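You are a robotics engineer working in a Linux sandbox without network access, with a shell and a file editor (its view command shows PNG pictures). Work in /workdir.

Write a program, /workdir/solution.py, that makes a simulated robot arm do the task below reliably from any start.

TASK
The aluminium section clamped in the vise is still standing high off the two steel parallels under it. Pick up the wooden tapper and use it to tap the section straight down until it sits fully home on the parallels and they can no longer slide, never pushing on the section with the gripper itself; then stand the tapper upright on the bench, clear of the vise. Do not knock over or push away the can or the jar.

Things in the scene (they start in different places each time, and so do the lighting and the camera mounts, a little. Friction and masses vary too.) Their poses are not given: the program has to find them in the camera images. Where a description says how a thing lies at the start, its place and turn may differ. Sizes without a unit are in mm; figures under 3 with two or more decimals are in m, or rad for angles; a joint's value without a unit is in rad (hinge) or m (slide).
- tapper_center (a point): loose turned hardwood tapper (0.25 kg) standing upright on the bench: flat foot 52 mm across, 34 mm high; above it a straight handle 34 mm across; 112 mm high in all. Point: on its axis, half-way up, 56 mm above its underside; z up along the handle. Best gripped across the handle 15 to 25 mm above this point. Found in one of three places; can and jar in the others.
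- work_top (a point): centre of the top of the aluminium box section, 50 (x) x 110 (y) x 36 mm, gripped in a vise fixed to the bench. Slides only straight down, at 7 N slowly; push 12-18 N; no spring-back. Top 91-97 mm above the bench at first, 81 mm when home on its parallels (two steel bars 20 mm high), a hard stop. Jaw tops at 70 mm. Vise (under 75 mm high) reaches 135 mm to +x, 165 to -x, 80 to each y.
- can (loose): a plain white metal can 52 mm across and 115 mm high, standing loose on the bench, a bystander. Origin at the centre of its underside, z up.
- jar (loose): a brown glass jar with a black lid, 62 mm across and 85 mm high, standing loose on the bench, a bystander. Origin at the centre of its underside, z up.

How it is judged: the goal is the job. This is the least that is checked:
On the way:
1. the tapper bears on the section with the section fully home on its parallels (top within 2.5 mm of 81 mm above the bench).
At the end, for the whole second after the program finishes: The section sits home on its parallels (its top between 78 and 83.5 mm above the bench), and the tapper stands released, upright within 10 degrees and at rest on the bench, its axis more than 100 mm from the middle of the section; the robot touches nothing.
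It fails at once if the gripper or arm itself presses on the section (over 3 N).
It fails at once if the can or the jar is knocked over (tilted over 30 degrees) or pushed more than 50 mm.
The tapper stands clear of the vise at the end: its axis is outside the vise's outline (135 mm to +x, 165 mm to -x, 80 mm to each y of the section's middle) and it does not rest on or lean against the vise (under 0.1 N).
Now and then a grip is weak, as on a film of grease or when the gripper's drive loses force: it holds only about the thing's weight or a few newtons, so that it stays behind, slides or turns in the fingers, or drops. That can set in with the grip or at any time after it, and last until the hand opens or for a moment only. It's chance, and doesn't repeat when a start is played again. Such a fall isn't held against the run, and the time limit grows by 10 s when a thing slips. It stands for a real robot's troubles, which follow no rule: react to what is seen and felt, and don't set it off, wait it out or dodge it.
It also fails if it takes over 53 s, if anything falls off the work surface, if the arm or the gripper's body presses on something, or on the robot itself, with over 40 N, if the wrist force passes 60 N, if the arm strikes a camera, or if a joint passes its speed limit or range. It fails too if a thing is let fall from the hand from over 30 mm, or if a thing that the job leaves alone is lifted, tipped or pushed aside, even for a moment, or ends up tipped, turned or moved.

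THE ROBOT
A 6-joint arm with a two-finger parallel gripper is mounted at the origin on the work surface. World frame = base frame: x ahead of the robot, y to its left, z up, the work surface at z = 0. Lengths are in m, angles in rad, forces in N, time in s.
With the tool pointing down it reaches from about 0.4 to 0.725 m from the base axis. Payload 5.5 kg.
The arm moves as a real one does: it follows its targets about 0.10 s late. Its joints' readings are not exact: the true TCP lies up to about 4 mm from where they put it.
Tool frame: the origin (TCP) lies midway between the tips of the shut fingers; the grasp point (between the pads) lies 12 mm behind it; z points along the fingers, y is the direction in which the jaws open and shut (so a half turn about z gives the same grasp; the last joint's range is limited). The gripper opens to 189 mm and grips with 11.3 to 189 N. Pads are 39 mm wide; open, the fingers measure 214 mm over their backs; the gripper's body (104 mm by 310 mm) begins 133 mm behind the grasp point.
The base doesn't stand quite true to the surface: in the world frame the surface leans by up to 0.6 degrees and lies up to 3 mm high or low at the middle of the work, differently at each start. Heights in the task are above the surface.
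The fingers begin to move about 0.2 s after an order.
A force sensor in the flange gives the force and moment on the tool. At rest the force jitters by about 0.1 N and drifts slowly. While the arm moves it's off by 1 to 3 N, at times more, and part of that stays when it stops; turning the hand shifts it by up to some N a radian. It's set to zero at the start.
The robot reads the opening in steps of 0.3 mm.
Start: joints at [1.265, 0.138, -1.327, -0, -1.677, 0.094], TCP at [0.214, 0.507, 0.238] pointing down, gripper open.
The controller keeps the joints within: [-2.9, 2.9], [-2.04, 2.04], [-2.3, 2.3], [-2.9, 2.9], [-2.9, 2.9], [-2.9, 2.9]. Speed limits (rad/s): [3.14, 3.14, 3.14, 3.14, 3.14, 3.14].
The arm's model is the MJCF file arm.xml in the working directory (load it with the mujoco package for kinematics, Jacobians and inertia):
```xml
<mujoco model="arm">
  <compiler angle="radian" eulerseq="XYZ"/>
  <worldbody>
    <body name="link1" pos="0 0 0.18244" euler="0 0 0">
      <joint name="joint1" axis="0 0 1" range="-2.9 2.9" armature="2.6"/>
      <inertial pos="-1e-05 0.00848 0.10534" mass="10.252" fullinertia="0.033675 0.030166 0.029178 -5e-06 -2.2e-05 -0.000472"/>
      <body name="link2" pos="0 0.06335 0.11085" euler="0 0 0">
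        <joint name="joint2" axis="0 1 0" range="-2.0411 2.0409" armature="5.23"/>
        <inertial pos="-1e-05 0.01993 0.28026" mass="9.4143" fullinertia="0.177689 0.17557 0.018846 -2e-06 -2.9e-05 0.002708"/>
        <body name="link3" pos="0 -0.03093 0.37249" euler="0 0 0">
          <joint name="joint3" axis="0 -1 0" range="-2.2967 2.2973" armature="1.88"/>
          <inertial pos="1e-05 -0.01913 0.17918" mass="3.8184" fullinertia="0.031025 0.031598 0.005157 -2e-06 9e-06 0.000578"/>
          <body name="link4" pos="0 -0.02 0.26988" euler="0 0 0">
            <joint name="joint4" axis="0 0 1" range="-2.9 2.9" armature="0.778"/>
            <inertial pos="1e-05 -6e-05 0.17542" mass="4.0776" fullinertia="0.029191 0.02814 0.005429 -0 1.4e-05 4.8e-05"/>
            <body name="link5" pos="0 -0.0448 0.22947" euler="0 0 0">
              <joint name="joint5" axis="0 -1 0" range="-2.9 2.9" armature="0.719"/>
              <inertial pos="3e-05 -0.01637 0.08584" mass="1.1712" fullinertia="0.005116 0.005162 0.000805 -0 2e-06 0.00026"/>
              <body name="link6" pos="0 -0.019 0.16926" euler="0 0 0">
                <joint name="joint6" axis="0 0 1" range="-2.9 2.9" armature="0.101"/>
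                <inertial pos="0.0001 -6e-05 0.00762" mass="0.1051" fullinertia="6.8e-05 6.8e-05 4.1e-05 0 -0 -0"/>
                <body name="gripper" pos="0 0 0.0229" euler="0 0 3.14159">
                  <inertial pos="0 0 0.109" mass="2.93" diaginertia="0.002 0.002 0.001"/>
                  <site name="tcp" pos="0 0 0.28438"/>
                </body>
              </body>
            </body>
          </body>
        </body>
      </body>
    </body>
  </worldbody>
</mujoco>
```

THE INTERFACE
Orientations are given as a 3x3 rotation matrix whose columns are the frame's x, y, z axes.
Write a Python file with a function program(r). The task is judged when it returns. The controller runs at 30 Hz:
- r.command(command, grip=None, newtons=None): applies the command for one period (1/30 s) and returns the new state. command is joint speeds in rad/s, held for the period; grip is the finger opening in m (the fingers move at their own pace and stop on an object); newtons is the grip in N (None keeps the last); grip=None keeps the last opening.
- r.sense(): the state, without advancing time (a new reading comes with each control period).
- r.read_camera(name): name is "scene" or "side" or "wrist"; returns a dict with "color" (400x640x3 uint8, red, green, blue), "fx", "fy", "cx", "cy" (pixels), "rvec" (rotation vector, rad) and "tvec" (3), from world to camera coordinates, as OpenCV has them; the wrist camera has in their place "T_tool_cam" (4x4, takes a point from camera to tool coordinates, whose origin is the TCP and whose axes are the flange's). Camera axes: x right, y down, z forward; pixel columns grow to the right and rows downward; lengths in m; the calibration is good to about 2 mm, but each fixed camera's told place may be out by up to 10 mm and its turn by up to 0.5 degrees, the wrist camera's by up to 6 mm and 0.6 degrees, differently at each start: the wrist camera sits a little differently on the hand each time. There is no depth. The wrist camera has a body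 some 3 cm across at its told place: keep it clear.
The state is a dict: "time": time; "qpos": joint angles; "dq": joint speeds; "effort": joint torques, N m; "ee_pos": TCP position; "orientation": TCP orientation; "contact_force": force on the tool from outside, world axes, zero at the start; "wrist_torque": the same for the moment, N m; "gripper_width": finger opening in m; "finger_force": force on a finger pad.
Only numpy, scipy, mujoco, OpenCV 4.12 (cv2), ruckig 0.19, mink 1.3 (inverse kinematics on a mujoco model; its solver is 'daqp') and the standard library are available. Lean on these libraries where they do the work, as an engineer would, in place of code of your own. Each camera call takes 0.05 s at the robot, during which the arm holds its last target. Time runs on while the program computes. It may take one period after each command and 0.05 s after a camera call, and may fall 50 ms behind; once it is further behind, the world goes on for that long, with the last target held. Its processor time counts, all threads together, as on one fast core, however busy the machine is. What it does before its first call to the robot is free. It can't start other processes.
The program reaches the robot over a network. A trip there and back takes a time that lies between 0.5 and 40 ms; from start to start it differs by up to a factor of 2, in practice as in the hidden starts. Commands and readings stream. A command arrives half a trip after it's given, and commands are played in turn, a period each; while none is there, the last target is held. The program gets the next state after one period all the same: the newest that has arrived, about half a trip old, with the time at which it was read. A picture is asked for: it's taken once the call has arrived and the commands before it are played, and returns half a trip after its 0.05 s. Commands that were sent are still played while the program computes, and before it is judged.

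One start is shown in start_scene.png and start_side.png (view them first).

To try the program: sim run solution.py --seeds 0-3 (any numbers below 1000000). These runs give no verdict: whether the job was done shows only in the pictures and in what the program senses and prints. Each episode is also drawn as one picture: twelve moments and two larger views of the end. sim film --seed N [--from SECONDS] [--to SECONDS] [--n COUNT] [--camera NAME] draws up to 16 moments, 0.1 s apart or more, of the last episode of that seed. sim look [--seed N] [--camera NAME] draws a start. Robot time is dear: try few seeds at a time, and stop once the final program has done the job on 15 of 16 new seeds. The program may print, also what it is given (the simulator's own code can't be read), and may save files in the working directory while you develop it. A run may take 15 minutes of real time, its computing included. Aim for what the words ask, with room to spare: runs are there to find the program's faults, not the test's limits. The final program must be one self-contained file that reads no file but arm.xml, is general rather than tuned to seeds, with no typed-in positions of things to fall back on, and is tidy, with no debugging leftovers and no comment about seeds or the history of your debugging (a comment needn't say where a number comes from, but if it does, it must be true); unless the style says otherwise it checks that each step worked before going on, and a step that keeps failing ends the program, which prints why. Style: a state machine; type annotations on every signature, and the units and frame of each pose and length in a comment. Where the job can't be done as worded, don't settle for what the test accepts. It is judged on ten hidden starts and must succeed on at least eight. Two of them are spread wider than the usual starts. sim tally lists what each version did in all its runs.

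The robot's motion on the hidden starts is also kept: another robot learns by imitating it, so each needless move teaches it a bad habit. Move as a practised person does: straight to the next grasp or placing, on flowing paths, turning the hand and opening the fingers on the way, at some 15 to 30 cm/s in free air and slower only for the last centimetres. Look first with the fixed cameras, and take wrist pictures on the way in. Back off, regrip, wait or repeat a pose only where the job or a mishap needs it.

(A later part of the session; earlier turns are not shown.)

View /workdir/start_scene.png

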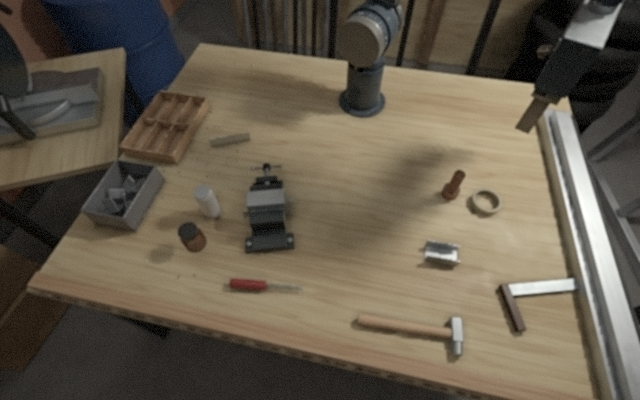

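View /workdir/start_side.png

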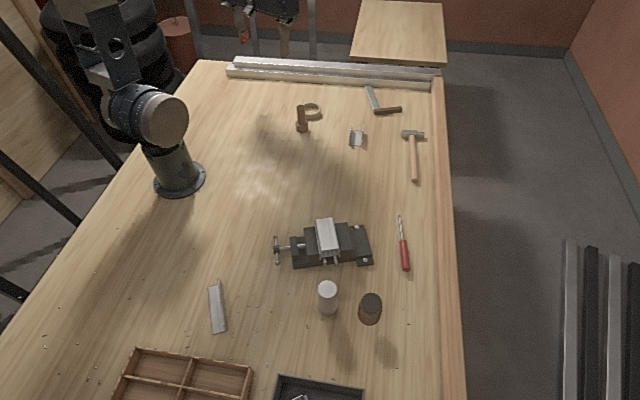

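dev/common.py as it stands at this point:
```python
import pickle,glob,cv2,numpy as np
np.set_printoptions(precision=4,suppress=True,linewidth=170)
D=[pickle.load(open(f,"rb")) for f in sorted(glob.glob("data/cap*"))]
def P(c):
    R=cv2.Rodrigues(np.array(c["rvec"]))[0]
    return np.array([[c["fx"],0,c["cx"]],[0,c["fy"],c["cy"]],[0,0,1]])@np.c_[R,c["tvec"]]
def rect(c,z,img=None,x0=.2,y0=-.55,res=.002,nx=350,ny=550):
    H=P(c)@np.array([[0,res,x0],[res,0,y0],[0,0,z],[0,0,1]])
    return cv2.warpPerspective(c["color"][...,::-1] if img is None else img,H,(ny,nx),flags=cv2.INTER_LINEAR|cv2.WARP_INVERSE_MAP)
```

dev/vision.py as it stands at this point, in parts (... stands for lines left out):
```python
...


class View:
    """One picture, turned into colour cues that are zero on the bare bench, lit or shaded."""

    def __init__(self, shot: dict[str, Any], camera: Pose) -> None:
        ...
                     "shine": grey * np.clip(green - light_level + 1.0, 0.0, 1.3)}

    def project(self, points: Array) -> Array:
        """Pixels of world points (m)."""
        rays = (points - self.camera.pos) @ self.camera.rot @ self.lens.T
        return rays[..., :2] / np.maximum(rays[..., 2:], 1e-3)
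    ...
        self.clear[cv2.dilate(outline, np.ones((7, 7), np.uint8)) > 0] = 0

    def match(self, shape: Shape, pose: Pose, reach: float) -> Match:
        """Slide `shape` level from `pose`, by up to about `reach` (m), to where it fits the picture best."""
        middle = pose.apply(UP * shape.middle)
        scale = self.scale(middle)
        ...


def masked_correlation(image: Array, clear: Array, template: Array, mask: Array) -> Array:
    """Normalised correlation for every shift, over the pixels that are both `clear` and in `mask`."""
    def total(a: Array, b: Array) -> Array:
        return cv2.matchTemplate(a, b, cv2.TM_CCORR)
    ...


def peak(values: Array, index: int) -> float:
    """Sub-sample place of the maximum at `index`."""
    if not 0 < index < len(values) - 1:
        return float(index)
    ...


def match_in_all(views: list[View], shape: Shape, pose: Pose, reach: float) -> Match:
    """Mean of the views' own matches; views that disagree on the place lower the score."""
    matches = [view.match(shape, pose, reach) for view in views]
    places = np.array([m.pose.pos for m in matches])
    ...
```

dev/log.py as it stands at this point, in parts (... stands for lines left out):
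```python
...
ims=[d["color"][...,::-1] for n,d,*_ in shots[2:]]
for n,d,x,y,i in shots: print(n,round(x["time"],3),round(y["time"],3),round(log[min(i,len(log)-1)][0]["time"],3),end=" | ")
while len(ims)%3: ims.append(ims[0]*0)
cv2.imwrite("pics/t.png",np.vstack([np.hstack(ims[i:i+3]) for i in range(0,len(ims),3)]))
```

```bash
cd /workdir; cat > solution.py <<'E'
"""Tap a box section home in its vise with a wooden tapper, then stand the tapper back on the bench.

Lengths are in m, angles in rad, forces in N and times in s. Poses and points are in the world
(robot base) frame unless a comment names another frame.
"""
from __future__ import annotations

import copy
import math
from collections import Counter, deque
from dataclasses import dataclass
from enum import Enum, auto
from itertools import combinations, product
from typing import Any, Callable, Iterable

import cv2
import mink
import mujoco
import numpy as np
import ruckig
from scipy.optimize import minimize
from scipy.spatial.transform import Rotation

Array = np.ndarray
Parts = list[tuple[Array, float]]  # convex solids (corner points, m) with the shade each is drawn in
UP = np.array([0.0, 0.0, 1.0])
LEVEL = np.array([1.0, 1.0, 0.0])  # multiplies away a vector's height

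# Sizes of the things, m; heights are above the bench or above the thing's own underside.
FOOT_RADIUS, FOOT_HEIGHT = 0.026, 0.034
HANDLE_RADIUS, TAPPER_HEIGHT = 0.017, 0.112
CAN_RADIUS, CAN_HEIGHT = 0.026, 0.115
JAR_RADIUS, JAR_HEIGHT = 0.031, 0.085
SECTION_HALF = np.array([0.025, 0.055])  # half sizes along the vise's x and y
SECTION_START, SECTION_HIGHEST, SECTION_HOME = 0.094, 0.097, 0.081  # heights of its top
JAW_TOP, VISE_TOP = 0.070, 0.075
VISE_MIDDLE, VISE_HALF = np.array([-0.015, 0.0]), np.array([0.150, 0.080])  # its outline, vise frame
LYING_SLOPE = -math.atan2(FOOT_RADIUS - HANDLE_RADIUS, TAPPER_HEIGHT - FOOT_HEIGHT)  # rad, a lying tapper's axis


# ---------------------------------------------------------------- geometry

@dataclass(frozen=True)
class Pose:
    """A frame, given by its origin (m) and its axes (the columns of `rot`)."""
    pos: Array
    rot: Array

    @property
    def axis(self) -> Array:
        return self.rot[:, 2]

    def apply(self, points: Array) -> Array:
        return points @ self.rot.T + self.pos

    def __matmul__(self, other: Pose) -> Pose:
        return Pose(self.apply(other.pos), self.rot @ other.rot)

    def inverse(self) -> Pose:
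        return Pose(-self.rot.T @ self.pos, self.rot.T)

    def shifted(self, offset: Array) -> Pose:
        return Pose(self.pos + offset, self.rot)

    def turned(self, rot: Array, pivot: Array) -> Pose:
        return Pose(pivot + rot @ (self.pos - pivot), rot @ self.rot)


def norm(vector: Array) -> float:
    return float(np.linalg.norm(vector))


def unit(vector: Array) -> Array:
    return vector / norm(vector)


def turn(axis: Array, angle: float) -> Array:
    """Rotation matrix of the rotation vector `axis * angle` (rad)."""
    return cv2.Rodrigues(axis * angle)[0]


def spin_between(start: Array, end: Array) -> Array:
    """Rotation vector (rad, world) that takes the orientation `start` to `end`."""
    return Rotation.from_matrix(end @ start.T).as_rotvec()


def bearing(vector: Array) -> float:
    """Angle (rad) of a vector about the vertical, from the x axis."""
    return math.atan2(vector[1], vector[0])


def lean(pose: Pose) -> float:
    """Angle (rad) between a frame's z axis and the vertical."""
    return math.acos(np.clip(pose.axis[2], -1.0, 1.0))


def pointing(azimuth: float, slope: float) -> Array:
    """Orientation whose z axis has this bearing and rises at `slope` (rad); its y axis is level."""
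    return Rotation.from_euler("ZY", [azimuth, math.pi / 2 - slope]).as_matrix()


def hand_down(azimuth: float) -> Array:
    """Tool orientation with the fingers down and the tool's x axis at this bearing (rad)."""
    return turn(UP, azimuth) @ np.diag([1.0, -1.0, -1.0])


def cylinder(radius: float, low: float, high: float) -> Array:
    angles = np.linspace(0.0, 2 * math.pi, 24, endpoint=False)
    return np.array([[radius * math.cos(a), radius * math.sin(a), z] for z in (low, high) for a in angles])


def box(xs: Iterable[float], ys: Iterable[float], zs: Iterable[float]) -> Array:
    return np.array(list(product(xs, ys, zs)))


def span(half: float) -> tuple[float, float]:
    return -half, half


def nearest_point(origins: list[Array], directions: list[Array]) -> tuple[Array, float]:
    """The point (m) closest to some rays, and by how much (m) the farthest ray misses it."""
    across = [np.eye(3) - np.outer(d, d) for d in directions]
    point = np.linalg.lstsq(np.vstack(across), np.concatenate([a @ o for a, o in zip(across, origins)]))[0]
    return point, max(norm(a @ (point - o)) for a, o in zip(across, origins))


def hand_solids(opening: float) -> list[Array]:
    """Boxes (m, tool frame) around the fingers, at this opening (m), and the front of the gripper's body."""
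    solids = [box(span(0.054), span(0.157), (-0.190, -0.140))]
    for side in (-1, 1):
        inner = side * opening / 2
        solids.append(box(span(0.020), (inner, inner + side * 0.016), (-0.055, 0.0)))
        solids.append(box(span(0.026), (inner, inner + side * 0.030), (-0.140, -0.055)))
    return solids


WRIST_SOLIDS = [box(span(0.054), span(0.157), (-0.265, -0.190)),  # m, tool frame: the rest of the body,
                box((0.054, 0.115), span(0.025), (-0.270, -0.225)),  # the wrist camera,
                box(span(0.050), span(0.050), (-0.400, -0.265)),  # the last link
                box(span(0.080), span(0.140), (-0.560, -0.400))]  # and the wrist joint


def hand_points(opening: float) -> Array:
    """Points (m, tool frame), at most 25 mm apart, that fill the hand and wrist."""
    return np.vstack([box(*(np.linspace(a, b, math.ceil((b - a) / 0.025) + 1) for a, b in zip(s.min(0), s.max(0))))
                      for s in hand_solids(opening) + WRIST_SOLIDS])


@dataclass(frozen=True)
class Obstacle:
    """An upright prism on the bench: a rectangle (half sizes, m, own frame) grown by `radius` (m)."""
    pose: Pose
    half: Array
    radius: float
    height: float

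    def gap(self, points: Array) -> Array:
        """Level distance (m) from world points to its outline; zero or less inside."""
        local = self.pose.inverse().apply(points)[..., :2]
        return np.linalg.norm(np.maximum(np.abs(local) - self.half, 0.0), axis=-1) - self.radius

    def distance(self, points: Array) -> float:
        """Least distance (m) to any of the world points; zero if one is inside."""
        return float(np.hypot(np.maximum(self.gap(points), 0.0), np.maximum(points[:, 2] - self.height, 0.0)).min())


# ---------------------------------------------------------------- vision

SEARCH_RADII = (0.25, 0.90)  # m from the base axis: the ring of bench in which things are looked for
GOOD_MATCH = 0.5  # least correlation that counts as seeing a thing


@dataclass(frozen=True)
class Shape:
    """How a thing looks in one colour cue, in its own frame (m)."""
    cue: str
    parts: Parts
    middle: float  # m along z: roughly the middle of what is seen
    margin: float  # m of surroundings that count in a match

    def centre(self, pose: Pose) -> Array:
        return pose.apply(UP * self.middle)


# These frames lie on the thing's underside, z up; the vise's is under the section, x away from the screw.
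TAPPER = Shape("brown", [(cylinder(FOOT_RADIUS, 0, FOOT_HEIGHT), 1.0),
                         (cylinder(HANDLE_RADIUS, FOOT_HEIGHT, TAPPER_HEIGHT), 1.0)], 0.050, 0.016)
JAR = Shape("red", [(cylinder(JAR_RADIUS, 0, 0.070), 1.0), (cylinder(0.028, 0.072, JAR_HEIGHT), -0.6)], 0.025, 0.016)
CAN = Shape("grey", [(cylinder(CAN_RADIUS, 0, CAN_HEIGHT), 0.6),
                     (cylinder(CAN_RADIUS, CAN_HEIGHT, CAN_HEIGHT), 1.0)], 0.075, 0.016)
SECTION_BOX = box(span(SECTION_HALF[0]), span(SECTION_HALF[1]), (JAW_TOP, SECTION_START))
SECTION = Shape("shine", [(SECTION_BOX, 0.6), (SECTION_BOX[1::2], 1.0)], SECTION_START, 0.014)
VISE = Shape("grey", [(box((-0.112, 0.130), span(0.052), (0, 0.025)), 1.0),  # base
                      (box((0.085, 0.128), span(0.072), (0, 0.012)), 1.0),  # lugs
                      (box((-0.165, -0.058), span(0.008), (0.040, 0.056)), 1.0),  # screw
                      (box((-0.060, 0.062), span(0.050), (0.020, JAW_TOP)), 1.0),  # jaws
                      (SECTION_BOX, 1.0)], 0.040, 0.025)


def pads_shape(opening: float) -> Shape:
    """The two red finger pads at this opening (m), in the tool frame."""
    return Shape("red", [(box(span(0.018), (side * opening / 2, side * (opening / 2 + 0.003)), (-0.052, -0.005)), 1.0)
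                         for side in (-1, 1)], -0.030, 0.006)


@dataclass(frozen=True)
class Match:
    pose: Pose
    score: float  # correlation of the drawn shape with the picture, -1 to 1


class View:
    """One picture, turned into colour cues that are zero on the bare bench, lit or shaded."""

    def __init__(self, shot: dict[str, Any], camera: Pose) -> None:
        self.camera = camera
        self.lens = np.array([[shot["fx"], 0, shot["cx"]], [0, shot["fy"], shot["cy"]], [0, 0, 1.0]])
        smooth = cv2.GaussianBlur(np.asarray(shot["color"]).astype(np.float32), (0, 0), 0.8)
        red, green, blue = cv2.split(cv2.log(smooth + 4.0))
        warmth, redness = red - blue, red - green
        # The bench is the warm-coloured surface that fills most of the middle of a picture.
        middle = np.s_[80:300:4, 160:480:4]
        bench = warmth[middle] > 0.6 * np.percentile(warmth[middle], 75)
        warm_level, red_level, light_level = (float(np.median(c[middle][bench])) for c in (warmth, redness, green))
        grey = np.clip(1.4 * (1.0 - warmth / warm_level) - 0.1, 0.0, 1.0)
        # Brown wood has more green than blue; red plastic and rubber have about as much of each.
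        woody = np.clip((0.80 - redness / np.maximum(warmth, 0.05)) / 0.10, 0.0, 1.0)
        self.cues = {"red": np.clip(redness - red_level, -0.15, 0.25),
                     "brown": np.clip(redness - red_level, -0.03, 0.18) * woody,
                     "grey": grey,
                     "shine": grey * np.clip(green - light_level + 1.0, 0.0, 1.3)}
        self.clear = np.ones(red.shape, np.uint8)  # 0 where the scene is hidden
        self.size = np.array(red.shape[::-1])  # pixels

    def project(self, points: Array) -> Array:
        """Pixels of world points (m)."""
        rays = (points - self.camera.pos) @ self.camera.rot @ self.lens.T
        return rays[..., :2] / np.maximum(rays[..., 2:], 0.01)

    def at_height(self, pixel: Array, height: float) -> Array:
        """World point (m) seen at a pixel, given its height (m)."""
        ray = self.camera.rot @ np.linalg.solve(self.lens, [pixel[0], pixel[1], 1.0])
        return self.camera.pos + ray * (height - self.camera.pos[2]) / ray[2]

    def scale(self, point: Array) -> float:
        """Pixels per metre at a world point (m)."""
        return self.lens[0, 0] / max((point - self.camera.pos) @ self.camera.axis, 0.1)

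    def draw(self, parts: Parts, pose: Pose, corner: Array, size: Array) -> tuple[Array, Array]:
        """Shades and silhouette of `parts` in the window of `size` pixels that begins at `corner`."""
        shades = np.full(size[::-1], 128, np.uint8)
        silhouette = np.zeros(size[::-1], np.uint8)
        for points, shade in parts:
            hull = cv2.convexHull(np.round((self.project(pose.apply(points)) - corner) * 16).astype(np.int32))
            cv2.fillConvexPoly(shades, hull, round(128 + 120 * shade), cv2.LINE_AA, 4)
            cv2.fillConvexPoly(silhouette, hull, 1, cv2.LINE_8, 4)
        return cv2.GaussianBlur((shades.astype(np.float32) - 128) / 120, (0, 0), 1.0), silhouette

    def hide(self, solids: Iterable[Array], pose: Pose) -> None:
        """Leave out of later matches whatever lies behind these solids (m, in the frame `pose`)."""
        silhouette = self.draw([(solid, 1.0) for solid in solids], pose, np.zeros(2), self.size)[1]
        self.clear[cv2.dilate(silhouette, np.ones((5, 5), np.uint8)) > 0] = 0

    def match(self, shape: Shape, pose: Pose, reach: float) -> Match:
        """Slide `shape` level from `pose`, by up to about `reach` (m), to where it fits the picture best."""
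        centre = shape.centre(pose)
        scale = self.scale(centre)
        rim, slide = math.ceil(shape.margin * scale), math.ceil(reach * scale)  # pixels
        pixels = self.project(pose.apply(np.vstack([points for points, _ in shape.parts])))
        low = np.maximum(np.floor(pixels.min(0)).astype(int) - rim, slide)
        high = np.minimum(np.ceil(pixels.max(0)).astype(int) + rim, self.size - slide)
        if np.any(high - low < 0.6 * (np.ptp(pixels, axis=0) + 2 * rim)):
            return Match(pose, 0.0)
        drawn, silhouette = self.draw(shape.parts, pose, low, high - low)
        mask = (cv2.distanceTransform(1 - silhouette, cv2.DIST_L2, 3) <= rim).astype(np.float32)
        window = np.s_[low[1] - slide:high[1] + slide, low[0] - slide:high[0] + slide]
        scores = masked_correlation(self.cues[shape.cue][window], self.clear[window].astype(np.float32), drawn, mask)
        row, column = np.unravel_index(np.argmax(scores), scores.shape)
        shift = np.array([peak(scores[row], column), peak(scores[:, column], row)]) - slide
        found = self.at_height(self.project(centre) + shift, centre[2])
        return Match(pose.shifted(found - centre), float(scores[row, column]))

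    def patches(self, shape: Shape, level: float, least_area: float) -> list[Array]:
        """World points (m), at the height of the shape's middle, of patches (m^2) where its cue passes `level`."""
        marked = (self.cues[shape.cue] > level).astype(np.uint8) & self.clear
        _, _, stats, pixels = cv2.connectedComponentsWithStats(
            cv2.morphologyEx(marked, cv2.MORPH_OPEN, np.ones((3, 3), np.uint8)))
        points = [self.at_height(pixel, shape.middle) for pixel in pixels[1:]]
        return [point for point, area in zip(points, stats[1:, cv2.CC_STAT_AREA])
                if area / self.scale(point) ** 2 > least_area and point[0] > 0
                and SEARCH_RADII[0] < norm(point[:2]) < SEARCH_RADII[1]]


def masked_correlation(image: Array, clear: Array, template: Array, mask: Array) -> Array:
    """Normalised correlation for every shift, over the pixels that are both `clear` and in `mask`."""
    def total(a: Array, b: Array) -> Array:
        return cv2.matchTemplate(a, b, cv2.TM_CCORR)

    seen, drawn = image * clear, template * mask
    count = np.maximum(total(clear, mask), 1.0)
    seen_sum, drawn_sum = total(seen, mask), total(clear, drawn)
    shared = total(seen, drawn) - seen_sum * drawn_sum / count
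    seen_spread = total(seen * image, mask) - seen_sum ** 2 / count + 0.015 ** 2 * count
    drawn_spread = total(clear, drawn * template) - drawn_sum ** 2 / count + 0.05 ** 2 * count
    return np.where(count > 0.3 * mask.sum(), shared / np.sqrt(np.maximum(seen_spread * drawn_spread, 1e-9)), 0.0)


def peak(values: Array, index: int) -> float:
    """Sub-sample place of the maximum at `index`."""
    if not 0 < index < len(values) - 1:
        return float(index)
    before, top, after = values[index - 1:index + 2]
    return index + 0.5 * float((before - after) / min(before - 2 * top + after, -1e-9))


def best(matches: Iterable[Match]) -> Match:
    return max(matches, key=lambda m: m.score, default=Match(Pose(np.zeros(3), np.eye(3)), 0.0))


def match_in_all(views: list[View], shape: Shape, pose: Pose, reach: float) -> Match:
    """Mean of the views' own matches; views that disagree on the place lower the score."""
    matches = [view.match(shape, pose, reach) for view in views]
    place = np.mean([m.pose.pos for m in matches], axis=0)
    scatter = max(norm(m.pose.pos - place) for m in matches)  # m
    return Match(Pose(place, pose.rot), float(np.mean([m.score for m in matches])) - 10 * max(scatter - 0.015, 0.0))


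def match_turned(views: list[View], shape: Shape, pose: Pose, degrees: Iterable[float], reach: float) -> Match:
    """The best match over turns about the vertical through the shape's middle."""
    return best(match_in_all(views, shape, pose.turned(turn(UP, math.radians(d)), shape.centre(pose)), reach)
                for d in degrees)


def find_standing(views: list[View], shape: Shape, level: float, taken: list[Obstacle]) -> Match:
    """The best place on the bench for an upright round thing, outside the places already `taken`."""
    places: list[Array] = []
    for point in (point * LEVEL for view in views for point in view.patches(shape, level, 0.0005)):
        if all(norm(point - other) > 0.02 for other in places):
            places.append(point)
    matches = [match_in_all(views, shape, Pose(place, np.eye(3)), 0.035) for place in places]
    rough = best(m for m in matches if all(other.gap(m.pose.pos) > 0.005 for other in taken))
    return match_in_all(views, shape, rough.pose, 0.025) if rough.score > 0 else rough


def find_vise(views: list[View]) -> Match:
    """The vise's frame, from its grey outline and then the bright section in it."""
    rough = best(match_turned(views[:1], VISE, Pose(point * LEVEL, np.eye(3)), range(0, 360, 20), 0.05)
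                 for point in views[0].patches(VISE, 0.6, 0.010))
    if rough.score < GOOD_MATCH:
        return rough
    outline = match_turned(views, VISE, rough.pose, range(-12, 13, 3), 0.03)
    return match_in_all(views, SECTION, outline.pose, 0.025)


def find_dropped(views: list[View]) -> Match:
    """The tapper in any attitude and at any height, from the views that show it."""
    def locate(centre: Array, angles: Array) -> Match:  # centre: m; angles: bearing and slope of the axis, rad
        rot = pointing(*angles)
        matches = [(view.match(TAPPER, Pose(centre - rot[:, 2] * TAPPER.middle, rot), 0.02), view) for view in views]
        seen = [(m, view) for m, view in matches if m.score > 0.35]
        if len(seen) < 2:
            return best([])
        point, miss = nearest_point([view.camera.pos for _, view in seen],
                                    [unit(TAPPER.centre(m.pose) - view.camera.pos) for m, view in seen])
        score = sum(m.score for m, _ in seen) / (1 + len(views) + len(seen)) * 2.4 - 10 * max(miss - 0.008, 0.0)
        return Match(Pose(point - rot[:, 2] * TAPPER.middle, rot), score)

    rays = [(view.camera.pos, unit(point - view.camera.pos), index)
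            for index, view in enumerate(views) for point in view.patches(TAPPER, 0.06, 0.0004)]
    centres: list[Array] = []
    for one, other in combinations(rays, 2):
        point, miss = nearest_point([one[0], other[0]], [one[1], other[1]])
        if (one[2] != other[2] and miss < 0.015 and -0.01 < point[2] < 0.18
                and all(norm(point - centre) > 0.03 for centre in centres)):
            centres.append(point)
    attitudes = [(0.0, math.pi / 2), *product(np.radians(range(0, 360, 30)), (LYING_SLOPE, 0.7))]
    rough = best(locate(centre, np.array(angles)) for centre in centres for angles in attitudes)
    if rough.score <= 0:
        return rough
    centre = TAPPER.centre(rough.pose)
    start = np.array([bearing(rough.pose.axis), math.pi / 2 - lean(rough.pose)])
    return locate(centre, maximise(lambda angles: locate(centre, angles).score, start, np.array([0.25, 0.25])))


def maximise(score: Callable[[Array], float], start: Array, steps: Array) -> Array:
    """The two parameters near `start` that score best; `steps` are the sizes of the first tries."""
    options = {"initial_simplex": np.array([[0.0, 0.0], [1.0, 0.0], [0.0, 1.0]]), "xatol": 0.05, "maxfev": 40}
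    return start + steps * minimize(lambda x: -score(start + steps * x), np.zeros(2), method="Nelder-Mead",
                                    options=options).x


# ---------------------------------------------------------------- motion

PERIOD = 1 / 30  # s
JOINT_SPEED = 2.0  # rad/s, well under the arm's limit
TRAVEL_SPEED, CLOSING_SPEED = 0.28, 0.16  # m/s: in free air, and on the way in to a thing
ACCELERATION, JERK = 0.9, 6.0  # m/s^2, m/s^3
TURN_LEVER = 0.25  # m: a turn of 1 rad is timed like a move of this length
INNER_RADIUS = 0.40  # m: paths bow outward to keep the TCP this far from the base axis
HEADROOM = 0.035  # m by which the hand or its load passes over things
SIDE_ROOM = 0.055  # m from the path within which things are passed over rather than by


class Stroke:
    """One smooth rest-to-rest move by `offset` (m) and `spin` (rotation vector, rad) from the point `origin` (m)."""

    def __init__(self, origin: Array, offset: Array, spin: Array, speed: float) -> None:
        self.offset, self.spin = offset, spin
        middle = (origin + offset / 2) * LEVEL
        inner = min(INNER_RADIUS, norm(origin[:2]), norm((origin + offset)[:2]))
        self.bow = unit(middle) * max(inner - norm(middle), 0.0)  # m, the bulge at half way
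        self.length = max(norm(offset), TURN_LEVER * norm(spin), 1e-5)  # m
        request, profile = ruckig.InputParameter(1), ruckig.Trajectory(1)
        request.current_position, request.target_position = [0.0], [self.length]
        request.max_velocity, request.max_acceleration, request.max_jerk = [speed], [ACCELERATION], [JERK]
        ruckig.Ruckig(1).calculate(request, profile)
        self.times = np.linspace(0.0, profile.duration, math.ceil(profile.duration / 0.01) + 2)  # s from its start
        self.covered = np.array([profile.at_time(t)[0][0] for t in self.times])  # m
        self.start = 0.0  # s

    @property
    def end(self) -> float:
        return self.start + self.times[-1]

    def time_at(self, distance: Array | float) -> Array | float:
        """When (s) the stroke has covered this distance (m)."""
        return self.start + np.interp(distance, self.covered, self.times)

    def time_before_end(self, distance: float) -> float:
        """When (s) the stroke has this distance (m) left to go."""
        return float(self.time_at(self.length - distance))

    def travel(self, share: Array | float) -> Array:
        """Displacement (m) when this share of the stroke is done."""
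        return share * self.offset + 4 * share * (1 - share) * self.bow

    def move(self, pose: Pose, time: float) -> Pose:
        share = float(np.interp(time - self.start, self.times, self.covered)) / self.length
        return Pose(pose.pos + self.travel(share), turn(self.spin, share) @ pose.rot)


class Path:
    """The TCP's target over time: a sum of strokes, which flow into each other where they overlap."""

    def __init__(self, anchor: Pose) -> None:
        self.anchor = anchor  # the target without the strokes
        self.strokes: list[Stroke] = []
        self.clock = 0.0  # s

    def at(self, time: float) -> Pose:
        pose = self.anchor
        for stroke in self.strokes:
            pose = stroke.move(pose, time)
        return pose

    @property
    def goal(self) -> Pose:
        return self.at(math.inf)

    @property
    def end(self) -> float:
        return max((stroke.end for stroke in self.strokes), default=self.clock)

    def advance(self, time: float, offset: Array) -> Pose:
        """Move the clock on by `time` (s) and the whole path by `offset` (m); returns the target."""
        self.clock += time
        self.anchor = self.anchor.shifted(offset)
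        while self.strokes and self.strokes[0].end <= self.clock:
            self.anchor = self.strokes.pop(0).move(self.anchor, math.inf)
        return self.at(self.clock)

    def stop(self) -> None:
        self.anchor, self.strokes = self.at(self.clock), []

    def add(self, goal: Pose, speed: float = TRAVEL_SPEED, start: float = 0.0) -> Stroke:
        """Add the stroke that leads on to `goal`, beginning at `start` (s) or now."""
        last = self.goal
        stroke = Stroke(last.pos, goal.pos - last.pos, spin_between(last.rot, goal.rot), speed)
        stroke.start = max(start, self.clock)
        self.strokes.append(stroke)
        return stroke

    def hop(self, goal: Pose, obstacles: list[Obstacle], hang: float, rise: float) -> Stroke:
        """Add an arch to `goal` over the obstacles, and return its last stroke.

        The load hangs `hang` (m) below the TCP; the first `rise` (m) of the way is straight up.
        """
        first = self.goal
        shares = np.linspace(0.01, 0.99, 50)
        track = first.pos + Stroke(first.pos, goal.pos - first.pos, np.zeros(3), TRAVEL_SPEED).travel(shares[:, None])
        floor = hang + np.max([np.where(o.gap(track) < SIDE_ROOM, o.height, 0.0) for o in obstacles], axis=0)  # m
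        top = max(floor.max() + HEADROOM, goal.pos[2], first.pos[2] + rise if rise else 0.0)  # m
        floor = floor + 0.7 * HEADROOM
        up = self.add(first.shifted(UP * max(top - first.pos[2], 0.0)), start=self.end - 0.2)
        across = self.add(Pose(goal.pos * LEVEL + UP * top, goal.rot), start=up.start)
        high_enough = up.time_at(np.maximum(floor - first.pos[2], rise))
        across.start += max(np.max(high_enough - across.time_at(shares * across.length)), 0.0)
        if top - goal.pos[2] < 0.002:
            return across
        down = self.add(goal)
        low_enough = down.time_at(top - np.maximum(floor, goal.pos[2] + 0.01))
        down.start = max(down.start + np.max(across.time_at(shares * across.length) - low_enough),
                         across.end - down.times[-1], up.end)
        return down


class Kinematics:
    def __init__(self) -> None:
        model = mujoco.MjModel.from_xml_path("arm.xml")
        self.configuration = mink.Configuration(model)
        self.task = mink.FrameTask("tcp", "site", position_cost=1.0, orientation_cost=0.5, lm_damping=0.1)
        self.limits = [mink.ConfigurationLimit(model, min_distance_from_limits=0.04)]

    def pose(self, joints: Array) -> Pose:
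        self.configuration.update(joints)
        frame = self.configuration.get_transform_frame_to_world("tcp", "site")
        return Pose(frame.translation().copy(), frame.rotation().as_matrix())

    def solve(self, pose: Pose, joints: Array) -> Array:
        """Joint angles (rad) near `joints` that bring the TCP to the nearby `pose`, or as close as they can."""
        self.configuration.update(joints)
        self.task.set_target(mink.SE3.from_rotation_and_translation(mink.SO3.from_matrix(pose.rot), pose.pos))
        for _ in range(2):
            step = mink.solve_ik(self.configuration, [self.task], 1.0, "daqp", damping=1e-6, limits=self.limits)
            self.configuration.integrate_inplace(step, 1.0)
        return self.configuration.q.copy()

    def trace(self, path: Path, joints: Array) -> Array | None:
        """The joint angles (rad) at the end of a path begun at `joints`, or None if the arm cannot follow it."""
        for time in np.arange(path.clock, path.end + 0.1, 0.1):
            target, before = path.at(time), joints
            joints = self.solve(target, joints)
            reached = self.pose(joints)
            if (norm(reached.pos - target.pos) > 0.002 or norm(spin_between(reached.rot, target.rot)) > 0.01
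                    or np.abs(joints - before).max() > 0.1 * JOINT_SPEED):
                return None
        return joints


FIXED_CAMERAS = ("scene", "side")
PICTURE_AGE = 0.04  # s by which a picture is older than the state that follows it


class Robot:
    """Streams a path to the arm as joint speeds, and reads its senses."""

    def __init__(self, link: Any, kinematics: Kinematics) -> None:
        self.link, self.kinematics = link, kinematics
        self.state: dict[str, Any] = link.sense()
        self.joints = np.array(self.state["qpos"])  # rad, as commanded
        self.path = Path(kinematics.pose(self.joints))
        self.opening: float | None = None  # m, as ordered
        self.forces: deque[Array] = deque([np.array(self.state["contact_force"])], maxlen=30)  # N, the last second
        self.zero = self.forces[0]  # N, the reading with nothing touched
        self.camera_error = {name: np.zeros(3) for name in FIXED_CAMERAS}  # m, world: true less told place
        self.mount_error = np.zeros(3)  # m, tool frame: the same for the wrist camera

    @property
    def tool(self) -> Pose:
        return Pose(np.array(self.state["ee_pos"]), np.array(self.state["orientation"]))

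    @property
    def width(self) -> float:
        return float(self.state["gripper_width"])

    @property
    def force(self) -> Array:
        """Force (N, world) on the hand since the last tare."""
        return self.forces[-1] - self.zero

    def tare(self) -> None:
        self.zero = np.median(self.forces, axis=0)

    def step(self, sink: float = 0.0, pace: float = 1.0) -> None:
        """Follow the path for one period at `pace` times its speed, sinking by a further `sink` (m/s)."""
        target = self.path.advance(pace * PERIOD, -UP * sink * PERIOD)
        speeds = (self.kinematics.solve(target, self.joints) - self.joints) / PERIOD
        speeds /= max(1.0, np.abs(speeds).max() / JOINT_SPEED)
        self.joints = self.joints + speeds * PERIOD
        self.state = self.link.command(speeds, grip=self.opening, newtons=GRIP_FORCE)
        self.forces.append(np.array(self.state["contact_force"]))

    def wait(self, time: float) -> None:
        for _ in range(round(time / PERIOD)):
            self.step()

    def brake(self) -> None:
        """Slow to a stop along the path and drop the rest of it."""
        for pace in np.linspace(1.0, 0.0, 8)[1:-1]:
            self.step(pace=pace)
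        self.path.stop()

    def fixed_view(self, name: str) -> View:
        shot = self.link.read_camera(name)
        world = Pose(np.ravel(shot["tvec"]), cv2.Rodrigues(np.asarray(shot["rvec"], float))[0])  # camera frame
        view = View(shot, world.inverse().shifted(self.camera_error[name]))
        view.hide(hand_solids(self.width) + WRIST_SOLIDS, self.tool)
        return view

    def wrist_view(self) -> tuple[View, Pose]:
        """A wrist picture and the TCP's pose when it was taken."""
        shot = self.link.read_camera("wrist")
        before, after = self.state, self.link.sense()
        share = np.clip(1.0 - PICTURE_AGE / max(after["time"] - before["time"], PICTURE_AGE), 0.0, 1.0)
        tool = self.kinematics.pose((1 - share) * np.array(before["qpos"]) + share * np.array(after["qpos"]))
        self.state = after
        mount = np.array(shot["T_tool_cam"])  # tool frame
        return View(shot, tool @ Pose(mount[:3, 3] + self.mount_error, mount[:3, :3])), tool

    def calibrate_wrist(self) -> None:
        """Correct the wrist camera's place so that the finger pads appear where they are."""
        view, tool = self.wrist_view()
        pads = view.match(pads_shape(self.width), tool, 0.012)
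        if pads.score > GOOD_MATCH:
            self.mount_error = self.mount_error + tool.rot.T @ (tool.pos - pads.pose.pos)


# ---------------------------------------------------------------- the job

GRIP_FORCE = 60.0  # N
OPENING = 0.076  # m between the pads on the way to and from the handle
HELD_WIDTHS = (0.028, 0.040)  # m: openings at which the handle is between the pads
GRIP_HEIGHT = 0.076  # m above the tapper's underside
PAD_SETBACK = 0.012  # m from the TCP back to the grasp point
STAND_OFF = 0.105  # m back along the fingers from a grasp, where the way in begins and the way out ends
BUMP_FORCE = 20.0  # N: on a free move, this means that something is in the way
TOUCH_FORCE = 3.0  # N
CREEP_SPEED = 0.010  # m/s when feeling for a hard surface
HEIGHT_DOUBT = 0.007  # m: how well a surface's height is known relative to the tapper's foot
TAP_SPEED = 0.024  # m/s
TAP_DEPTH, TAP_LIFT = 0.0043, 0.007  # m
BRISK_TAPS = 2  # together shorter than the section's least travel (10 mm), so neither meets the hard stop
SEAT_FORCE, HOME_FORCE = 15.0, 12.0  # N: aimed for on the last tap, and the least that proves the hard stop
SEAT_GAIN = 0.0005  # m/s of descent per N still lacking
UPRIGHT = math.radians(12)  # a tapper seen to lean less than this stands on its foot
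MOST_MISHAPS = 4  # in any one state


class State(Enum):
    SURVEY = auto()
    REACH = auto()
    GRIP = auto()
    BRING = auto()
    TAP = auto()
    SEAT = auto()
    RETURN = auto()
    RELEASE = auto()
    REGRIP = auto()
    SEARCH = auto()
    DONE = auto()


class Mishap(Exception):
    """A step did not work; the job goes on from the state `remedy`."""

    def __init__(self, reason: str, remedy: State) -> None:
        super().__init__(reason)
        self.remedy = remedy


class Job:
    """The state machine: each state is a method that checks its own result and names the next state."""

    vise: Pose  # on the bench under the middle of the section, x away from the screw
    bystanders: list[Obstacle]
    tapper: Pose  # the middle of its underside, z up the handle, as last seen outside the hand
    rest: Array  # m: the point on the bench where the tapper is to be stood
    rest_rot: Array  # the tool's orientation for standing it there

    def __init__(self, robot: Robot) -> None:
        self.robot, self.path = robot, robot.path
        self.held: Pose | None = None  # the tapper in the tool frame, while it is in the hand
        self.first_views: dict[str, View] = {}  # the fixed cameras' views, until the wrist camera has checked them
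        self.mishaps: Counter[State] = Counter()
        self.taps = 0
        self.seated = False

    def run(self) -> None:
        steps: dict[State, Callable[[], State]] = {
            State.SURVEY: self.survey, State.REACH: self.reach, State.GRIP: self.grip, State.BRING: self.bring,
            State.TAP: self.tap, State.SEAT: self.seat, State.RETURN: self.take_back, State.RELEASE: self.release,
            State.REGRIP: self.regrip, State.SEARCH: self.search}
        state = State.SURVEY
        while state is not State.DONE:
            try:
                state = steps[state]()
            except Mishap as mishap:
                print(f"{self.robot.state['time']:.1f} s, {state.name}: {mishap}")
                self.robot.brake()
                self.mishaps[state] += 1
                if self.mishaps[state] >= MOST_MISHAPS:
                    print(f"Giving up: {state.name} keeps failing.")
                    return
                state = mishap.remedy
        print("The section is home and the tapper stands on the bench.")

    # States on the way when all goes well

    def survey(self) -> State:
        """Find everything with the fixed cameras."""
        self.first_views = {name: self.robot.fixed_view(name) for name in FIXED_CAMERAS}
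        self.robot.calibrate_wrist()
        views = list(self.first_views.values())
        vise = find_vise(views[::-1] if self.mishaps[State.SURVEY] % 2 else views)
        if vise.score < GOOD_MATCH:
            raise Mishap("cannot see the vise", State.SURVEY)
        self.vise = vise.pose
        tapper = find_standing(views, TAPPER, 0.06, [self.section])
        if tapper.score < GOOD_MATCH:
            raise Mishap("cannot see the tapper", State.SURVEY)
        self.tapper, self.bystanders = tapper.pose, []
        for name, shape, level, radius, height in (("jar", JAR, 0.06, JAR_RADIUS, JAR_HEIGHT),
                                                   ("can", CAN, 0.45, CAN_RADIUS, CAN_HEIGHT)):
            found = find_standing(views, shape, level, [self.section, self.standing_tapper, *self.bystanders])
            if found.score < 0.7 * GOOD_MATCH:
                raise Mishap(f"cannot see the {name}", State.SURVEY)
            self.bystanders.append(Obstacle(found.pose, np.zeros(2), radius, height))
        return State.REACH

    def reach(self) -> State:
        """Bring the open fingers around the handle, correcting the aim by a wrist picture on the way in."""
        upright = lean(self.tapper) < UPRIGHT
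        grasp = self.upright_grasp() if upright else self.plan_righting()
        self.robot.opening = OPENING
        arrival = self.plan_way_in(self.path, grasp)
        self.follow(arrival.time_before_end(0.004))
        view, tool = self.robot.wrist_view()
        view.hide(hand_solids(self.robot.width), tool)
        seen = match_turned([view], TAPPER, self.tapper, [0] if upright else range(-16, 17, 4), 0.025)
        if seen.score < GOOD_MATCH:
            raise Mishap("the tapper is not where it was expected", State.SEARCH)
        self.path.add(seen.pose @ self.tapper.inverse() @ grasp, CLOSING_SPEED)
        self.tapper = seen.pose
        if self.first_views:
            self.align_fixed_cameras()
            self.rest, self.rest_rot = self.choose_rest(), grasp.rot
        self.follow(self.path.end - 0.1)
        return State.GRIP

    def grip(self) -> State:
        """Close on the handle and see how it sits in the fingers."""
        robot = self.robot
        robot.opening = 0.0
        widths = deque([math.inf], maxlen=3)  # m
        for _ in range(round(1.5 / PERIOD)):
            robot.step()
            widths.append(robot.width)
            if robot.width < OPENING - 0.01 and np.ptp(widths) < 0.0007:
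                break
        if not HELD_WIDTHS[0] < robot.width < HELD_WIDTHS[1]:
            raise Mishap("the fingers did not close on the handle", State.SEARCH)
        view, tool = robot.wrist_view()
        seen = view.match(TAPPER, self.tapper, 0.010)
        self.held = tool.inverse() @ (seen.pose if seen.score > GOOD_MATCH else self.tapper)
        if self.seated or lean(self.tapper) >= UPRIGHT:
            return State.RETURN
        on_section = self.section.gap(self.tapper.pos) == 0 and self.tapper.pos[2] > JAW_TOP
        return State.SEAT if on_section else State.BRING

    def bring(self) -> State:
        """Carry the tapper over the section, checking both with a wrist picture on the way in."""
        rot = turn(UP, bearing(self.vise.pos) - bearing(self.tapper.pos)) @ self.path.goal.rot
        self.carry(self.vise.pos + UP * SECTION_HIGHEST, rot)
        view, tool = self.robot.wrist_view()
        slipped = self.check_hold(view, tool)
        view.hide(hand_solids(self.robot.width), tool)
        view.hide([solid for solid, _ in TAPPER.parts], tool @ self.held)
        seen = view.match(SECTION, self.vise, 0.020)
        if seen.score > GOOD_MATCH:
            self.vise = seen.pose
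        if slipped:
            self.set_down(self.vise.pos + UP * SECTION_HIGHEST, SECTION_HOME)
            raise Mishap("the tapper slipped in the fingers", State.REGRIP)
        if self.taps:
            self.set_down(self.vise.pos + UP * SECTION_HIGHEST, SECTION_HOME)
            return State.SEAT
        self.lower(self.vise.pos + UP * SECTION_HIGHEST, TAP_SPEED)
        return State.TAP

    def tap(self) -> State:
        """One brisk tap, which drives the section a few millimetres while it cannot yet be home."""
        touch = self.feel_down(TAP_SPEED, SECTION_HOME + HEIGHT_DOUBT / 2)
        self.taps += 1
        if touch is None:
            return State.SEAT
        goal = self.path.goal
        self.path.add(goal.shifted(UP * min(touch - TAP_DEPTH - goal.pos[2], 0.0)), TAP_SPEED)
        self.follow(self.path.end + 0.05, 2 * SEAT_FORCE)
        bottom = self.path.goal
        self.follow(self.path.add(bottom.shifted(UP * TAP_LIFT), CLOSING_SPEED).end, 2 * SEAT_FORCE)
        if self.taps < BRISK_TAPS:
            return State.TAP
        while self.path.goal.pos[2] > bottom.pos[2] + 0.001 and self.robot.force[2] < 2 * TOUCH_FORCE:
            self.hold_step(0.7 * TAP_SPEED)
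        return State.SEAT

    def seat(self) -> State:
        """The last tap: carry on down, force-limited, until the section stops dead on the parallels."""
        self.taps = max(self.taps, 1)
        heights: deque[float] = deque(maxlen=8)  # m: the foot's, while it bears hard
        for _ in range(round(8.0 / PERIOD)):
            push = self.robot.force[2]
            self.hold_step(SEAT_GAIN * np.clip(SEAT_FORCE - push, -8.0, 12.0))
            if self.foot_height < SECTION_HOME - 1.5 * HEIGHT_DOUBT:
                raise Mishap("the fingers are sliding down the handle", State.REGRIP)
            if push > HOME_FORCE:
                heights.append(self.foot_height)
            else:
                heights.clear()
            if len(heights) == heights.maxlen and heights[0] - heights[-1] < 0.0001:
                if self.foot_height > SECTION_HOME + 1.2 * HEIGHT_DOUBT:
                    raise Mishap("the tapper stopped above the section's home height", State.REGRIP)
                self.seated = True
                return State.RETURN
        raise Mishap("the section did not reach its stop", State.REGRIP)

    def take_back(self) -> State:
        """Carry the tapper to its place on the bench and stand it there."""
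        self.carry(self.rest, self.rest_rot)
        self.check_hold(*self.robot.wrist_view())
        self.set_down(self.rest, 0.0)
        return State.RELEASE

    def release(self) -> State:
        """Let go, draw the hand back and see that the tapper stands."""
        self.let_go()
        tool = self.path.goal
        self.follow(self.path.add(tool.shifted(-tool.axis * STAND_OFF)).end)
        view, tool = self.robot.wrist_view()
        view.hide(hand_solids(self.robot.width), tool)
        seen = view.match(TAPPER, Pose(self.rest, np.eye(3)), 0.012)
        if seen.score < 1.4 * GOOD_MATCH:
            raise Mishap("the tapper is not standing where it was put", State.SEARCH)
        self.tapper = seen.pose
        return State.DONE if self.finished else State.REACH

    # States after a mishap

    def regrip(self) -> State:
        """With the tapper standing on the section, open and take the handle afresh at the right height."""
        self.check_hold(*self.robot.wrist_view())
        self.let_go()
        height = np.clip(self.tapper.pos[2], SECTION_HOME, SECTION_HIGHEST)  # m
        self.tapper = Pose(self.tapper.pos * LEVEL + UP * height, np.eye(3))
        grasp = self.grasp_from_above(bearing(self.path.goal.rot[:, 0]))
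        self.follow(self.path.add(grasp, CLOSING_SPEED).end)
        return State.GRIP

    def search(self) -> State:
        """Open the hand, lift it out of the way and find the tapper with all three cameras."""
        robot = self.robot
        self.held, robot.opening = None, 1.5 * OPENING
        robot.wait(0.5)
        tool = self.path.goal
        height = 0.20 + 0.06 * self.mishaps[State.SEARCH]  # m: higher whenever the hand may have hidden it
        self.path.add(tool.shifted(UP * max(height - tool.pos[2], 0.0)))
        robot.wait(self.path.end - self.path.clock + 0.2)
        views = [robot.fixed_view(name) for name in FIXED_CAMERAS]
        view, tool = robot.wrist_view()
        view.hide(hand_solids(robot.width), tool)
        views.append(view)
        for view in views:
            view.hide([solid for solid, _ in JAR.parts], self.bystanders[0].pose)
        found = find_dropped(views)
        if found.score < GOOD_MATCH:
            raise Mishap("cannot see the tapper", State.SEARCH)
        self.tapper = self.settled(found.pose)
        robot.tare()
        return State.DONE if self.finished else State.REACH

    # What is known of the scene

    @property
    def section(self) -> Obstacle:
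        return Obstacle(self.vise, SECTION_HALF, 0.0, SECTION_HOME if self.seated else SECTION_HIGHEST)

    @property
    def vise_outline(self) -> Obstacle:
        return Obstacle(self.vise @ Pose(np.append(VISE_MIDDLE, 0.0), np.eye(3)), VISE_HALF, 0.0, VISE_TOP)

    @property
    def standing_tapper(self) -> Obstacle:
        return Obstacle(Pose(self.tapper.pos, np.eye(3)), np.zeros(2), FOOT_RADIUS, self.tapper.pos[2] + TAPPER_HEIGHT)

    @property
    def obstacles(self) -> list[Obstacle]:
        return [self.section, self.vise_outline, *self.bystanders]

    @property
    def foot_height(self) -> float:
        """Height (m) of the held tapper's underside."""
        return float((self.robot.tool @ self.held).pos[2])

    @property
    def finished(self) -> bool:
        return bool(self.seated and lean(self.tapper) < UPRIGHT and self.tapper.pos[2] < 0.01
                    and self.clear_of_vise(self.tapper.pos, 0.012))

    def clear_of_vise(self, point: Array, margin: float) -> bool:
        """Whether a tapper standing at `point` (m) is clear of the vise, with `margin` (m) to spare."""
        return bool(self.vise_outline.gap(point) > FOOT_RADIUS / 2 + margin
                    and norm((point - self.vise.pos)[:2]) > 0.100 + margin)

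    def align_fixed_cameras(self) -> None:
        """Shift the fixed cameras, and what they saw, so that they agree with the wrist camera on the tapper."""
        for name, view in self.first_views.items():
            seen = view.match(TAPPER, self.tapper, 0.03)
            if seen.score > GOOD_MATCH:
                self.robot.camera_error[name] = self.tapper.pos - seen.pose.pos
        shift = np.mean(list(self.robot.camera_error.values()), axis=0)  # m
        self.vise = self.vise.shifted(shift)
        self.bystanders = [Obstacle(b.pose.shifted(shift), b.half, b.radius, b.height) for b in self.bystanders]
        self.first_views = {}

    def choose_rest(self) -> Array:
        """The tapper's own place (m), known to be free, or the nearest to it that is well clear of the vise."""
        for distance, angle in product(np.arange(0.0, 0.10, 0.01), np.radians(range(0, 360, 30))):
            point = self.tapper.pos * LEVEL + turn(UP, angle)[:, 0] * distance
            if self.clear_of_vise(point, 0.018) and all(b.gap(point) > FOOT_RADIUS + 0.015 for b in self.bystanders):
                return point
        return self.tapper.pos * LEVEL

    def settled(self, seen: Pose) -> Pose:
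        """The resting pose, upright or lying on the bench, that a measured pose of the tapper is close to, if any."""
        centre = TAPPER.centre(seen)
        if lean(seen) < 2 * UPRIGHT:
            underside = centre[2] - TAPPER.middle  # m
            if underside < 0.015:
                return Pose(centre * LEVEL, np.eye(3))
            if underside > JAW_TOP and self.section.gap(centre) < 0.005:
                return Pose(centre * LEVEL + UP * np.clip(underside, SECTION_HOME, self.section.height), np.eye(3))
        elif centre[2] < FOOT_RADIUS + 0.012 and abs(seen.axis[2]) < 0.45:
            rot = pointing(bearing(seen.axis), LYING_SLOPE)
            height = FOOT_RADIUS + (TAPPER.middle - FOOT_HEIGHT) * math.sin(LYING_SLOPE)  # m
            return Pose(centre * LEVEL + UP * height - rot[:, 2] * TAPPER.middle, rot)
        return seen

    # Planning

    def room(self, tool: Pose, points: Array) -> float:
        """Least distance (m) from the hand's `points` (m, tool frame) to the vise and the bystanders."""
        placed = tool.apply(points)
        return min(obstacle.distance(placed) for obstacle in self.obstacles)

    def grasp_from_above(self, azimuth: float) -> Pose:
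        """TCP pose on the upright tapper's handle with the tool's x axis at this bearing (rad)."""
        return Pose(self.tapper.pos + UP * (GRIP_HEIGHT - PAD_SETBACK), hand_down(azimuth))

    def upright_grasp(self) -> Pose:
        """The grasp from above that turns the wrist least while it leaves the fingers room."""
        fingers = np.vstack(hand_solids(OPENING)[1:])
        grasps = [self.grasp_from_above(bearing(self.tapper.pos) + math.radians(degrees))
                  for degrees in sorted(range(-90, 91, 15), key=abs)]
        return max(grasps, key=lambda grasp: min(self.room(grasp, fingers), 0.035))

    def standing_pose(self, held: Pose, foot: Array, rot: Array) -> Pose:
        """TCP pose, turned least from `rot`, at which a tapper `held` (tool frame) stands upright on `foot` (m)."""
        rot = Rotation.align_vectors([UP], [rot @ held.axis])[0].as_matrix() @ rot
        return Pose(foot - rot @ held.pos, rot)

    def plan_way_in(self, path: Path, grasp: Pose) -> Stroke:
        """Add the way to a grasp, the last of it along the fingers; returns the stroke that leads up to that."""
        obstacles = [*self.obstacles, self.standing_tapper]
        arrival = path.hop(grasp.shifted(-grasp.axis * STAND_OFF), obstacles, 0.0, 0.0)
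        path.add(grasp, CLOSING_SPEED, arrival.time_before_end(0.035))
        return arrival

    def plan_carry(self, path: Path, held: Pose, surface: Array, rot: Array) -> Stroke:
        """Add the way that brings the tapper upright to just above the point `surface` (m)."""
        start = path.goal @ held
        # Rising until the pads would be off the handle leaves a weakly gripped tapper standing, not dragged over.
        rise = TAPPER_HEIGHT - GRIP_HEIGHT + PAD_SETBACK + 0.006 if lean(start) < UPRIGHT else 0.15  # m
        hover = self.standing_pose(held, surface + UP * HEADROOM, rot)
        return path.hop(hover, self.obstacles, norm(held.pos), rise)

    def plan_righting(self) -> Pose:
        """A slanting grasp on the fallen tapper from which the hand can stand it up; also sets `rest_rot`."""
        hand, kinematics = hand_points(OPENING), self.robot.kinematics
        azimuth, slope = bearing(self.tapper.axis), math.pi / 2 - lean(self.tapper)
        half_way = (math.pi / 2 - slope) / 2  # rad: the slant that is the same at picking up and at setting down
        grasps = []
        for slant, flip in product(half_way * np.array([0.9, 0.7, 0.5, 0.3]), (0.0, math.pi)):
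            rot = pointing(azimuth + math.pi, slant - math.pi / 2) @ turn(UP, flip)
            grasp = Pose(self.tapper.apply(UP * GRIP_HEIGHT) + rot[:, 2] * PAD_SETBACK, rot)
            lowest = grasp.apply(hand)[:, 2].min() - (self.tapper.apply(UP * GRIP_HEIGHT)[2] - HANDLE_RADIUS)  # m
            grasps.append(grasp.shifted(-grasp.axis * max(0.002 - lowest, 0.0) / math.cos(slant)))
        grasps.sort(key=lambda g: (-min(self.room(g, hand), 0.012), norm(spin_between(self.path.goal.rot, g.rot)) > 2))
        for grasp in grasps:
            way_in = copy.deepcopy(self.path)
            self.plan_way_in(way_in, grasp)
            joints = kinematics.trace(way_in, self.robot.joints)
            if joints is None or min(b.distance(grasp.apply(hand)) for b in (self.section, *self.bystanders)) < 0.004:
                continue
            held = grasp.inverse() @ self.tapper
            righted = self.standing_pose(held, self.rest, grasp.rot)
            for degrees in sorted(range(-180, 180, 30), key=abs):
                placed = righted.turned(turn(UP, math.radians(degrees)), self.rest)
                way_out = Path(grasp)
                self.plan_carry(way_out, held, self.rest, placed.rot)
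                way_out.add(placed, CLOSING_SPEED, way_out.end)
                way_out.add(placed.shifted(-placed.axis * STAND_OFF), start=way_out.end)
                if (self.room(placed, hand) > 0.015 and norm(placed.apply(hand).mean(0)[:2]) > 0.30
                        and kinematics.trace(way_out, joints) is not None):
                    self.rest_rot = placed.rot
                    return grasp
        raise Mishap("there is no safe way to pick up the fallen tapper", State.SEARCH)

    # Guarded moves

    def hold_step(self, sink: float = 0.0) -> None:
        """One period of motion, sinking by a further `sink` (m/s), that checks the tapper is not lost."""
        self.robot.step(sink)
        if self.held is not None and self.robot.width < HELD_WIDTHS[0]:
            self.held = None
            raise Mishap("the tapper has left the fingers", State.SEARCH)

    def follow(self, until: float, limit: float = BUMP_FORCE, sink: float = 0.0) -> None:
        """Follow the path to the time `until` (s), unless the hand meets more than `limit` (N)."""
        while self.path.clock < until:
            self.hold_step(sink)
            if norm(self.robot.force) > limit:
                self.path.stop()
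                self.path.add(self.robot.tool.shifted(unit(self.robot.force) * 0.003))
                self.robot.wait(0.4)
                raise Mishap("the hand met something", State.SEARCH if self.held is None else State.RETURN)

    def carry(self, surface: Array, rot: Array) -> None:
        """Carry the tapper until it is about to arrive above the point `surface` (m), with the hand at `rot`."""
        arrival = self.plan_carry(self.path, self.held, surface, rot)
        self.follow(self.path.clock + 0.4, 2 * SEAT_FORCE)
        self.follow(arrival.time_before_end(0.008))
        self.robot.tare()

    def lower(self, surface: Array, speed: float) -> None:
        """Lower the tapper to just above the point `surface` (m), arriving at `speed` (m/s)."""
        doubt = HEIGHT_DOUBT * (2 if self.mishaps else 1)  # m
        goal = self.standing_pose(self.held, surface + UP * doubt, self.path.goal.rot)
        trial = copy.deepcopy(self.path)
        trial.add(goal, CLOSING_SPEED)
        self.path.add(goal.shifted(UP * speed * (trial.end - trial.clock)), CLOSING_SPEED)
        self.follow(self.path.end, sink=speed)

    def feel_down(self, speed: float, lowest: float) -> float | None:
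        """Sink at `speed` (m/s) until the foot touches: the TCP's height (m) then, or None at the height `lowest`."""
        while (self.path.goal @ self.held).pos[2] > lowest:
            height = self.robot.tool.pos[2]
            self.hold_step(speed)
            if self.robot.force[2] > TOUCH_FORCE:
                return height
        return None

    def set_down(self, surface: Array, lowest: float) -> None:
        """Stand the held tapper on a surface that lies between the point `surface` and the height `lowest` (m)."""
        self.lower(surface, CREEP_SPEED)
        # A weak grip gives way without force enough to be felt, so the search also ends safely below the surface.
        self.feel_down(CREEP_SPEED, lowest - 1.5 * HEIGHT_DOUBT)

    def let_go(self) -> None:
        robot = self.robot
        self.tapper, self.held, robot.opening = robot.tool @ self.held, None, OPENING
        for _ in range(round(1.5 / PERIOD)):
            robot.step()
            if robot.width > 2 * FOOT_RADIUS:
                return
        raise Mishap("the fingers did not open", State.SEARCH)

    def check_hold(self, view: View, tool: Pose) -> bool:
        """Update `held` from a wrist picture taken at the TCP pose `tool`; True if the tapper has slipped."""
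        expected = tool @ self.held
        seen = view.match(TAPPER, expected, 0.008)
        if seen.score > 1.4 * GOOD_MATCH and norm(seen.pose.pos - expected.pos) < 0.002:
            return False

        def moved(change: Array) -> Pose:  # change: slide up its own axis (m) and turn about the jaws' axis (rad)
            slid = expected.shifted(expected.axis * change[0])
            return slid.turned(turn(tool.rot[:, 1], change[1]), tool.pos - tool.axis * PAD_SETBACK)

        def score(change: Array) -> float:
            return view.match(TAPPER, moved(change), 0.0).score

        self.robot.brake()
        tries = [np.array(change) for change in product(np.arange(-0.040, 0.031, 0.010), (-0.3, 0.0, 0.3))]
        change = maximise(score, max(tries, key=score), np.array([0.005, 0.1]))
        if score(change) < GOOD_MATCH:
            return False
        self.held = tool.inverse() @ moved(change)
        return bool(abs(change[0]) > 0.006 or abs(change[1]) > 0.1)


def program(r: Any) -> None:
    cv2.setNumThreads(1)
    Job(Robot(r, Kinematics())).run()
E
cat > dev/t3.py <<'E'
import sys; sys.path.insert(0,".")
from common import *
from solution import *
import time
cv2.setNumThreads(1)
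class L:
    def __init__(s,d): s.d=d
    def sense(s): return s.d["state"]
    def read_camera(s,n): return s.d[n]
K=Kinematics()
for i,d in enumerate(D):
    j=Job(Robot(L(d),K)); t=time.process_time(); j.survey(); t=time.process_time()-t
    vs=list(j.first_views.values())
    ta=find_standing(vs,TAPPER,.06,[]); t2=find_standing(vs,TAPPER,.06,[j.standing_tapper])
    v,tool=j.robot.wrist_view(); pm=v.match(pads_shape(j.robot.width),tool,.012)
    vm=match_in_all(vs,VISE,j.vise,.02)
    g=j.upright_grasp()
    print(i,f"{t:.2f}s vise",j.vise.pos[:2].round(3),round(math.degrees(bearing(j.vise.rot[:,0]))),((vm.pose.pos-j.vise.pos)[:2]*1e3).round(),f"{vm.score:.2f} tap",j.tapper.pos[:2].round(3),f"{ta.score:.2f}/{t2.score:.2f}",*[b.pose.pos[:2].round(3) for b in j.bystanders],"mount",(j.robot.mount_error*1e3).round(1),f"{pm.score:.2f}",round(math.degrees(bearing(g.rot[:,0])-bearing(g.pos))),(j.choose_rest()-j.tapper.pos).round(3)[:2])
log,shots=pickle.load(open(sorted(glob.glob("data/run*"))[0],"rb"))
rob=Robot(L(D[2]),K); rob.calibrate_wrist(); tiles=[]
for k in (3,4,6):
    n,d,a,b,_=shots[k]; rob.link=L({"state":b,"wrist":d}); rob.state=a
    t=time.process_time();v,tool=rob.wrist_view(); print("view",time.process_time()-t); im=d["color"][...,::-1].copy()
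    if k==3: v.hide(hand_solids(rob.width),tool); m=v.match(TAPPER,Pose(np.array([.58,-.18,0]),np.eye(3)),.025); tp=m.pose; it=[(TAPPER,m.pose)]
    if k==4: m=v.match(TAPPER,tp,.01); held=tool.inverse()@m.pose; print(held.pos); it=[(TAPPER,m.pose),(pads_shape(rob.width),tool)]
    if k==6:
        m=v.match(TAPPER,tool@held,.008); print((tool.inverse()@m.pose).pos,m.score)
        v.hide(hand_solids(rob.width),tool); v.hide([s for s,_ in TAPPER.parts],m.pose); m=v.match(SECTION,Pose(np.array([.655,-.007,0]),np.eye(3)),.02); it=[(VISE,m.pose)]
    print(m.pose.pos,m.score,time.process_time()-t)
    im[v.clear==0]//=2
    im=cv2.resize(im,None,fx=2,fy=2)
    for sh,p in it:
        for pts,_ in sh.parts: cv2.polylines(im,[cv2.convexHull(np.round(v.project(p.apply(pts))*2+.5).astype(np.int32))],True,(0,255,0),1)
    c=cv2.resize(cv2.cvtColor(np.clip(v.cues["brown" if k<6 else "shine"]*(1200 if k<6 else 170)+36,0,255).astype(np.uint8),cv2.COLOR_GRAY2BGR),None,fx=2,fy=2)
    tiles.append(np.vstack([im[150:750,360:960],c[150:750,360:960]]))
cv2.imwrite("pics/t.png",np.hstack(tiles))
E
python3 dev/t3.py
```

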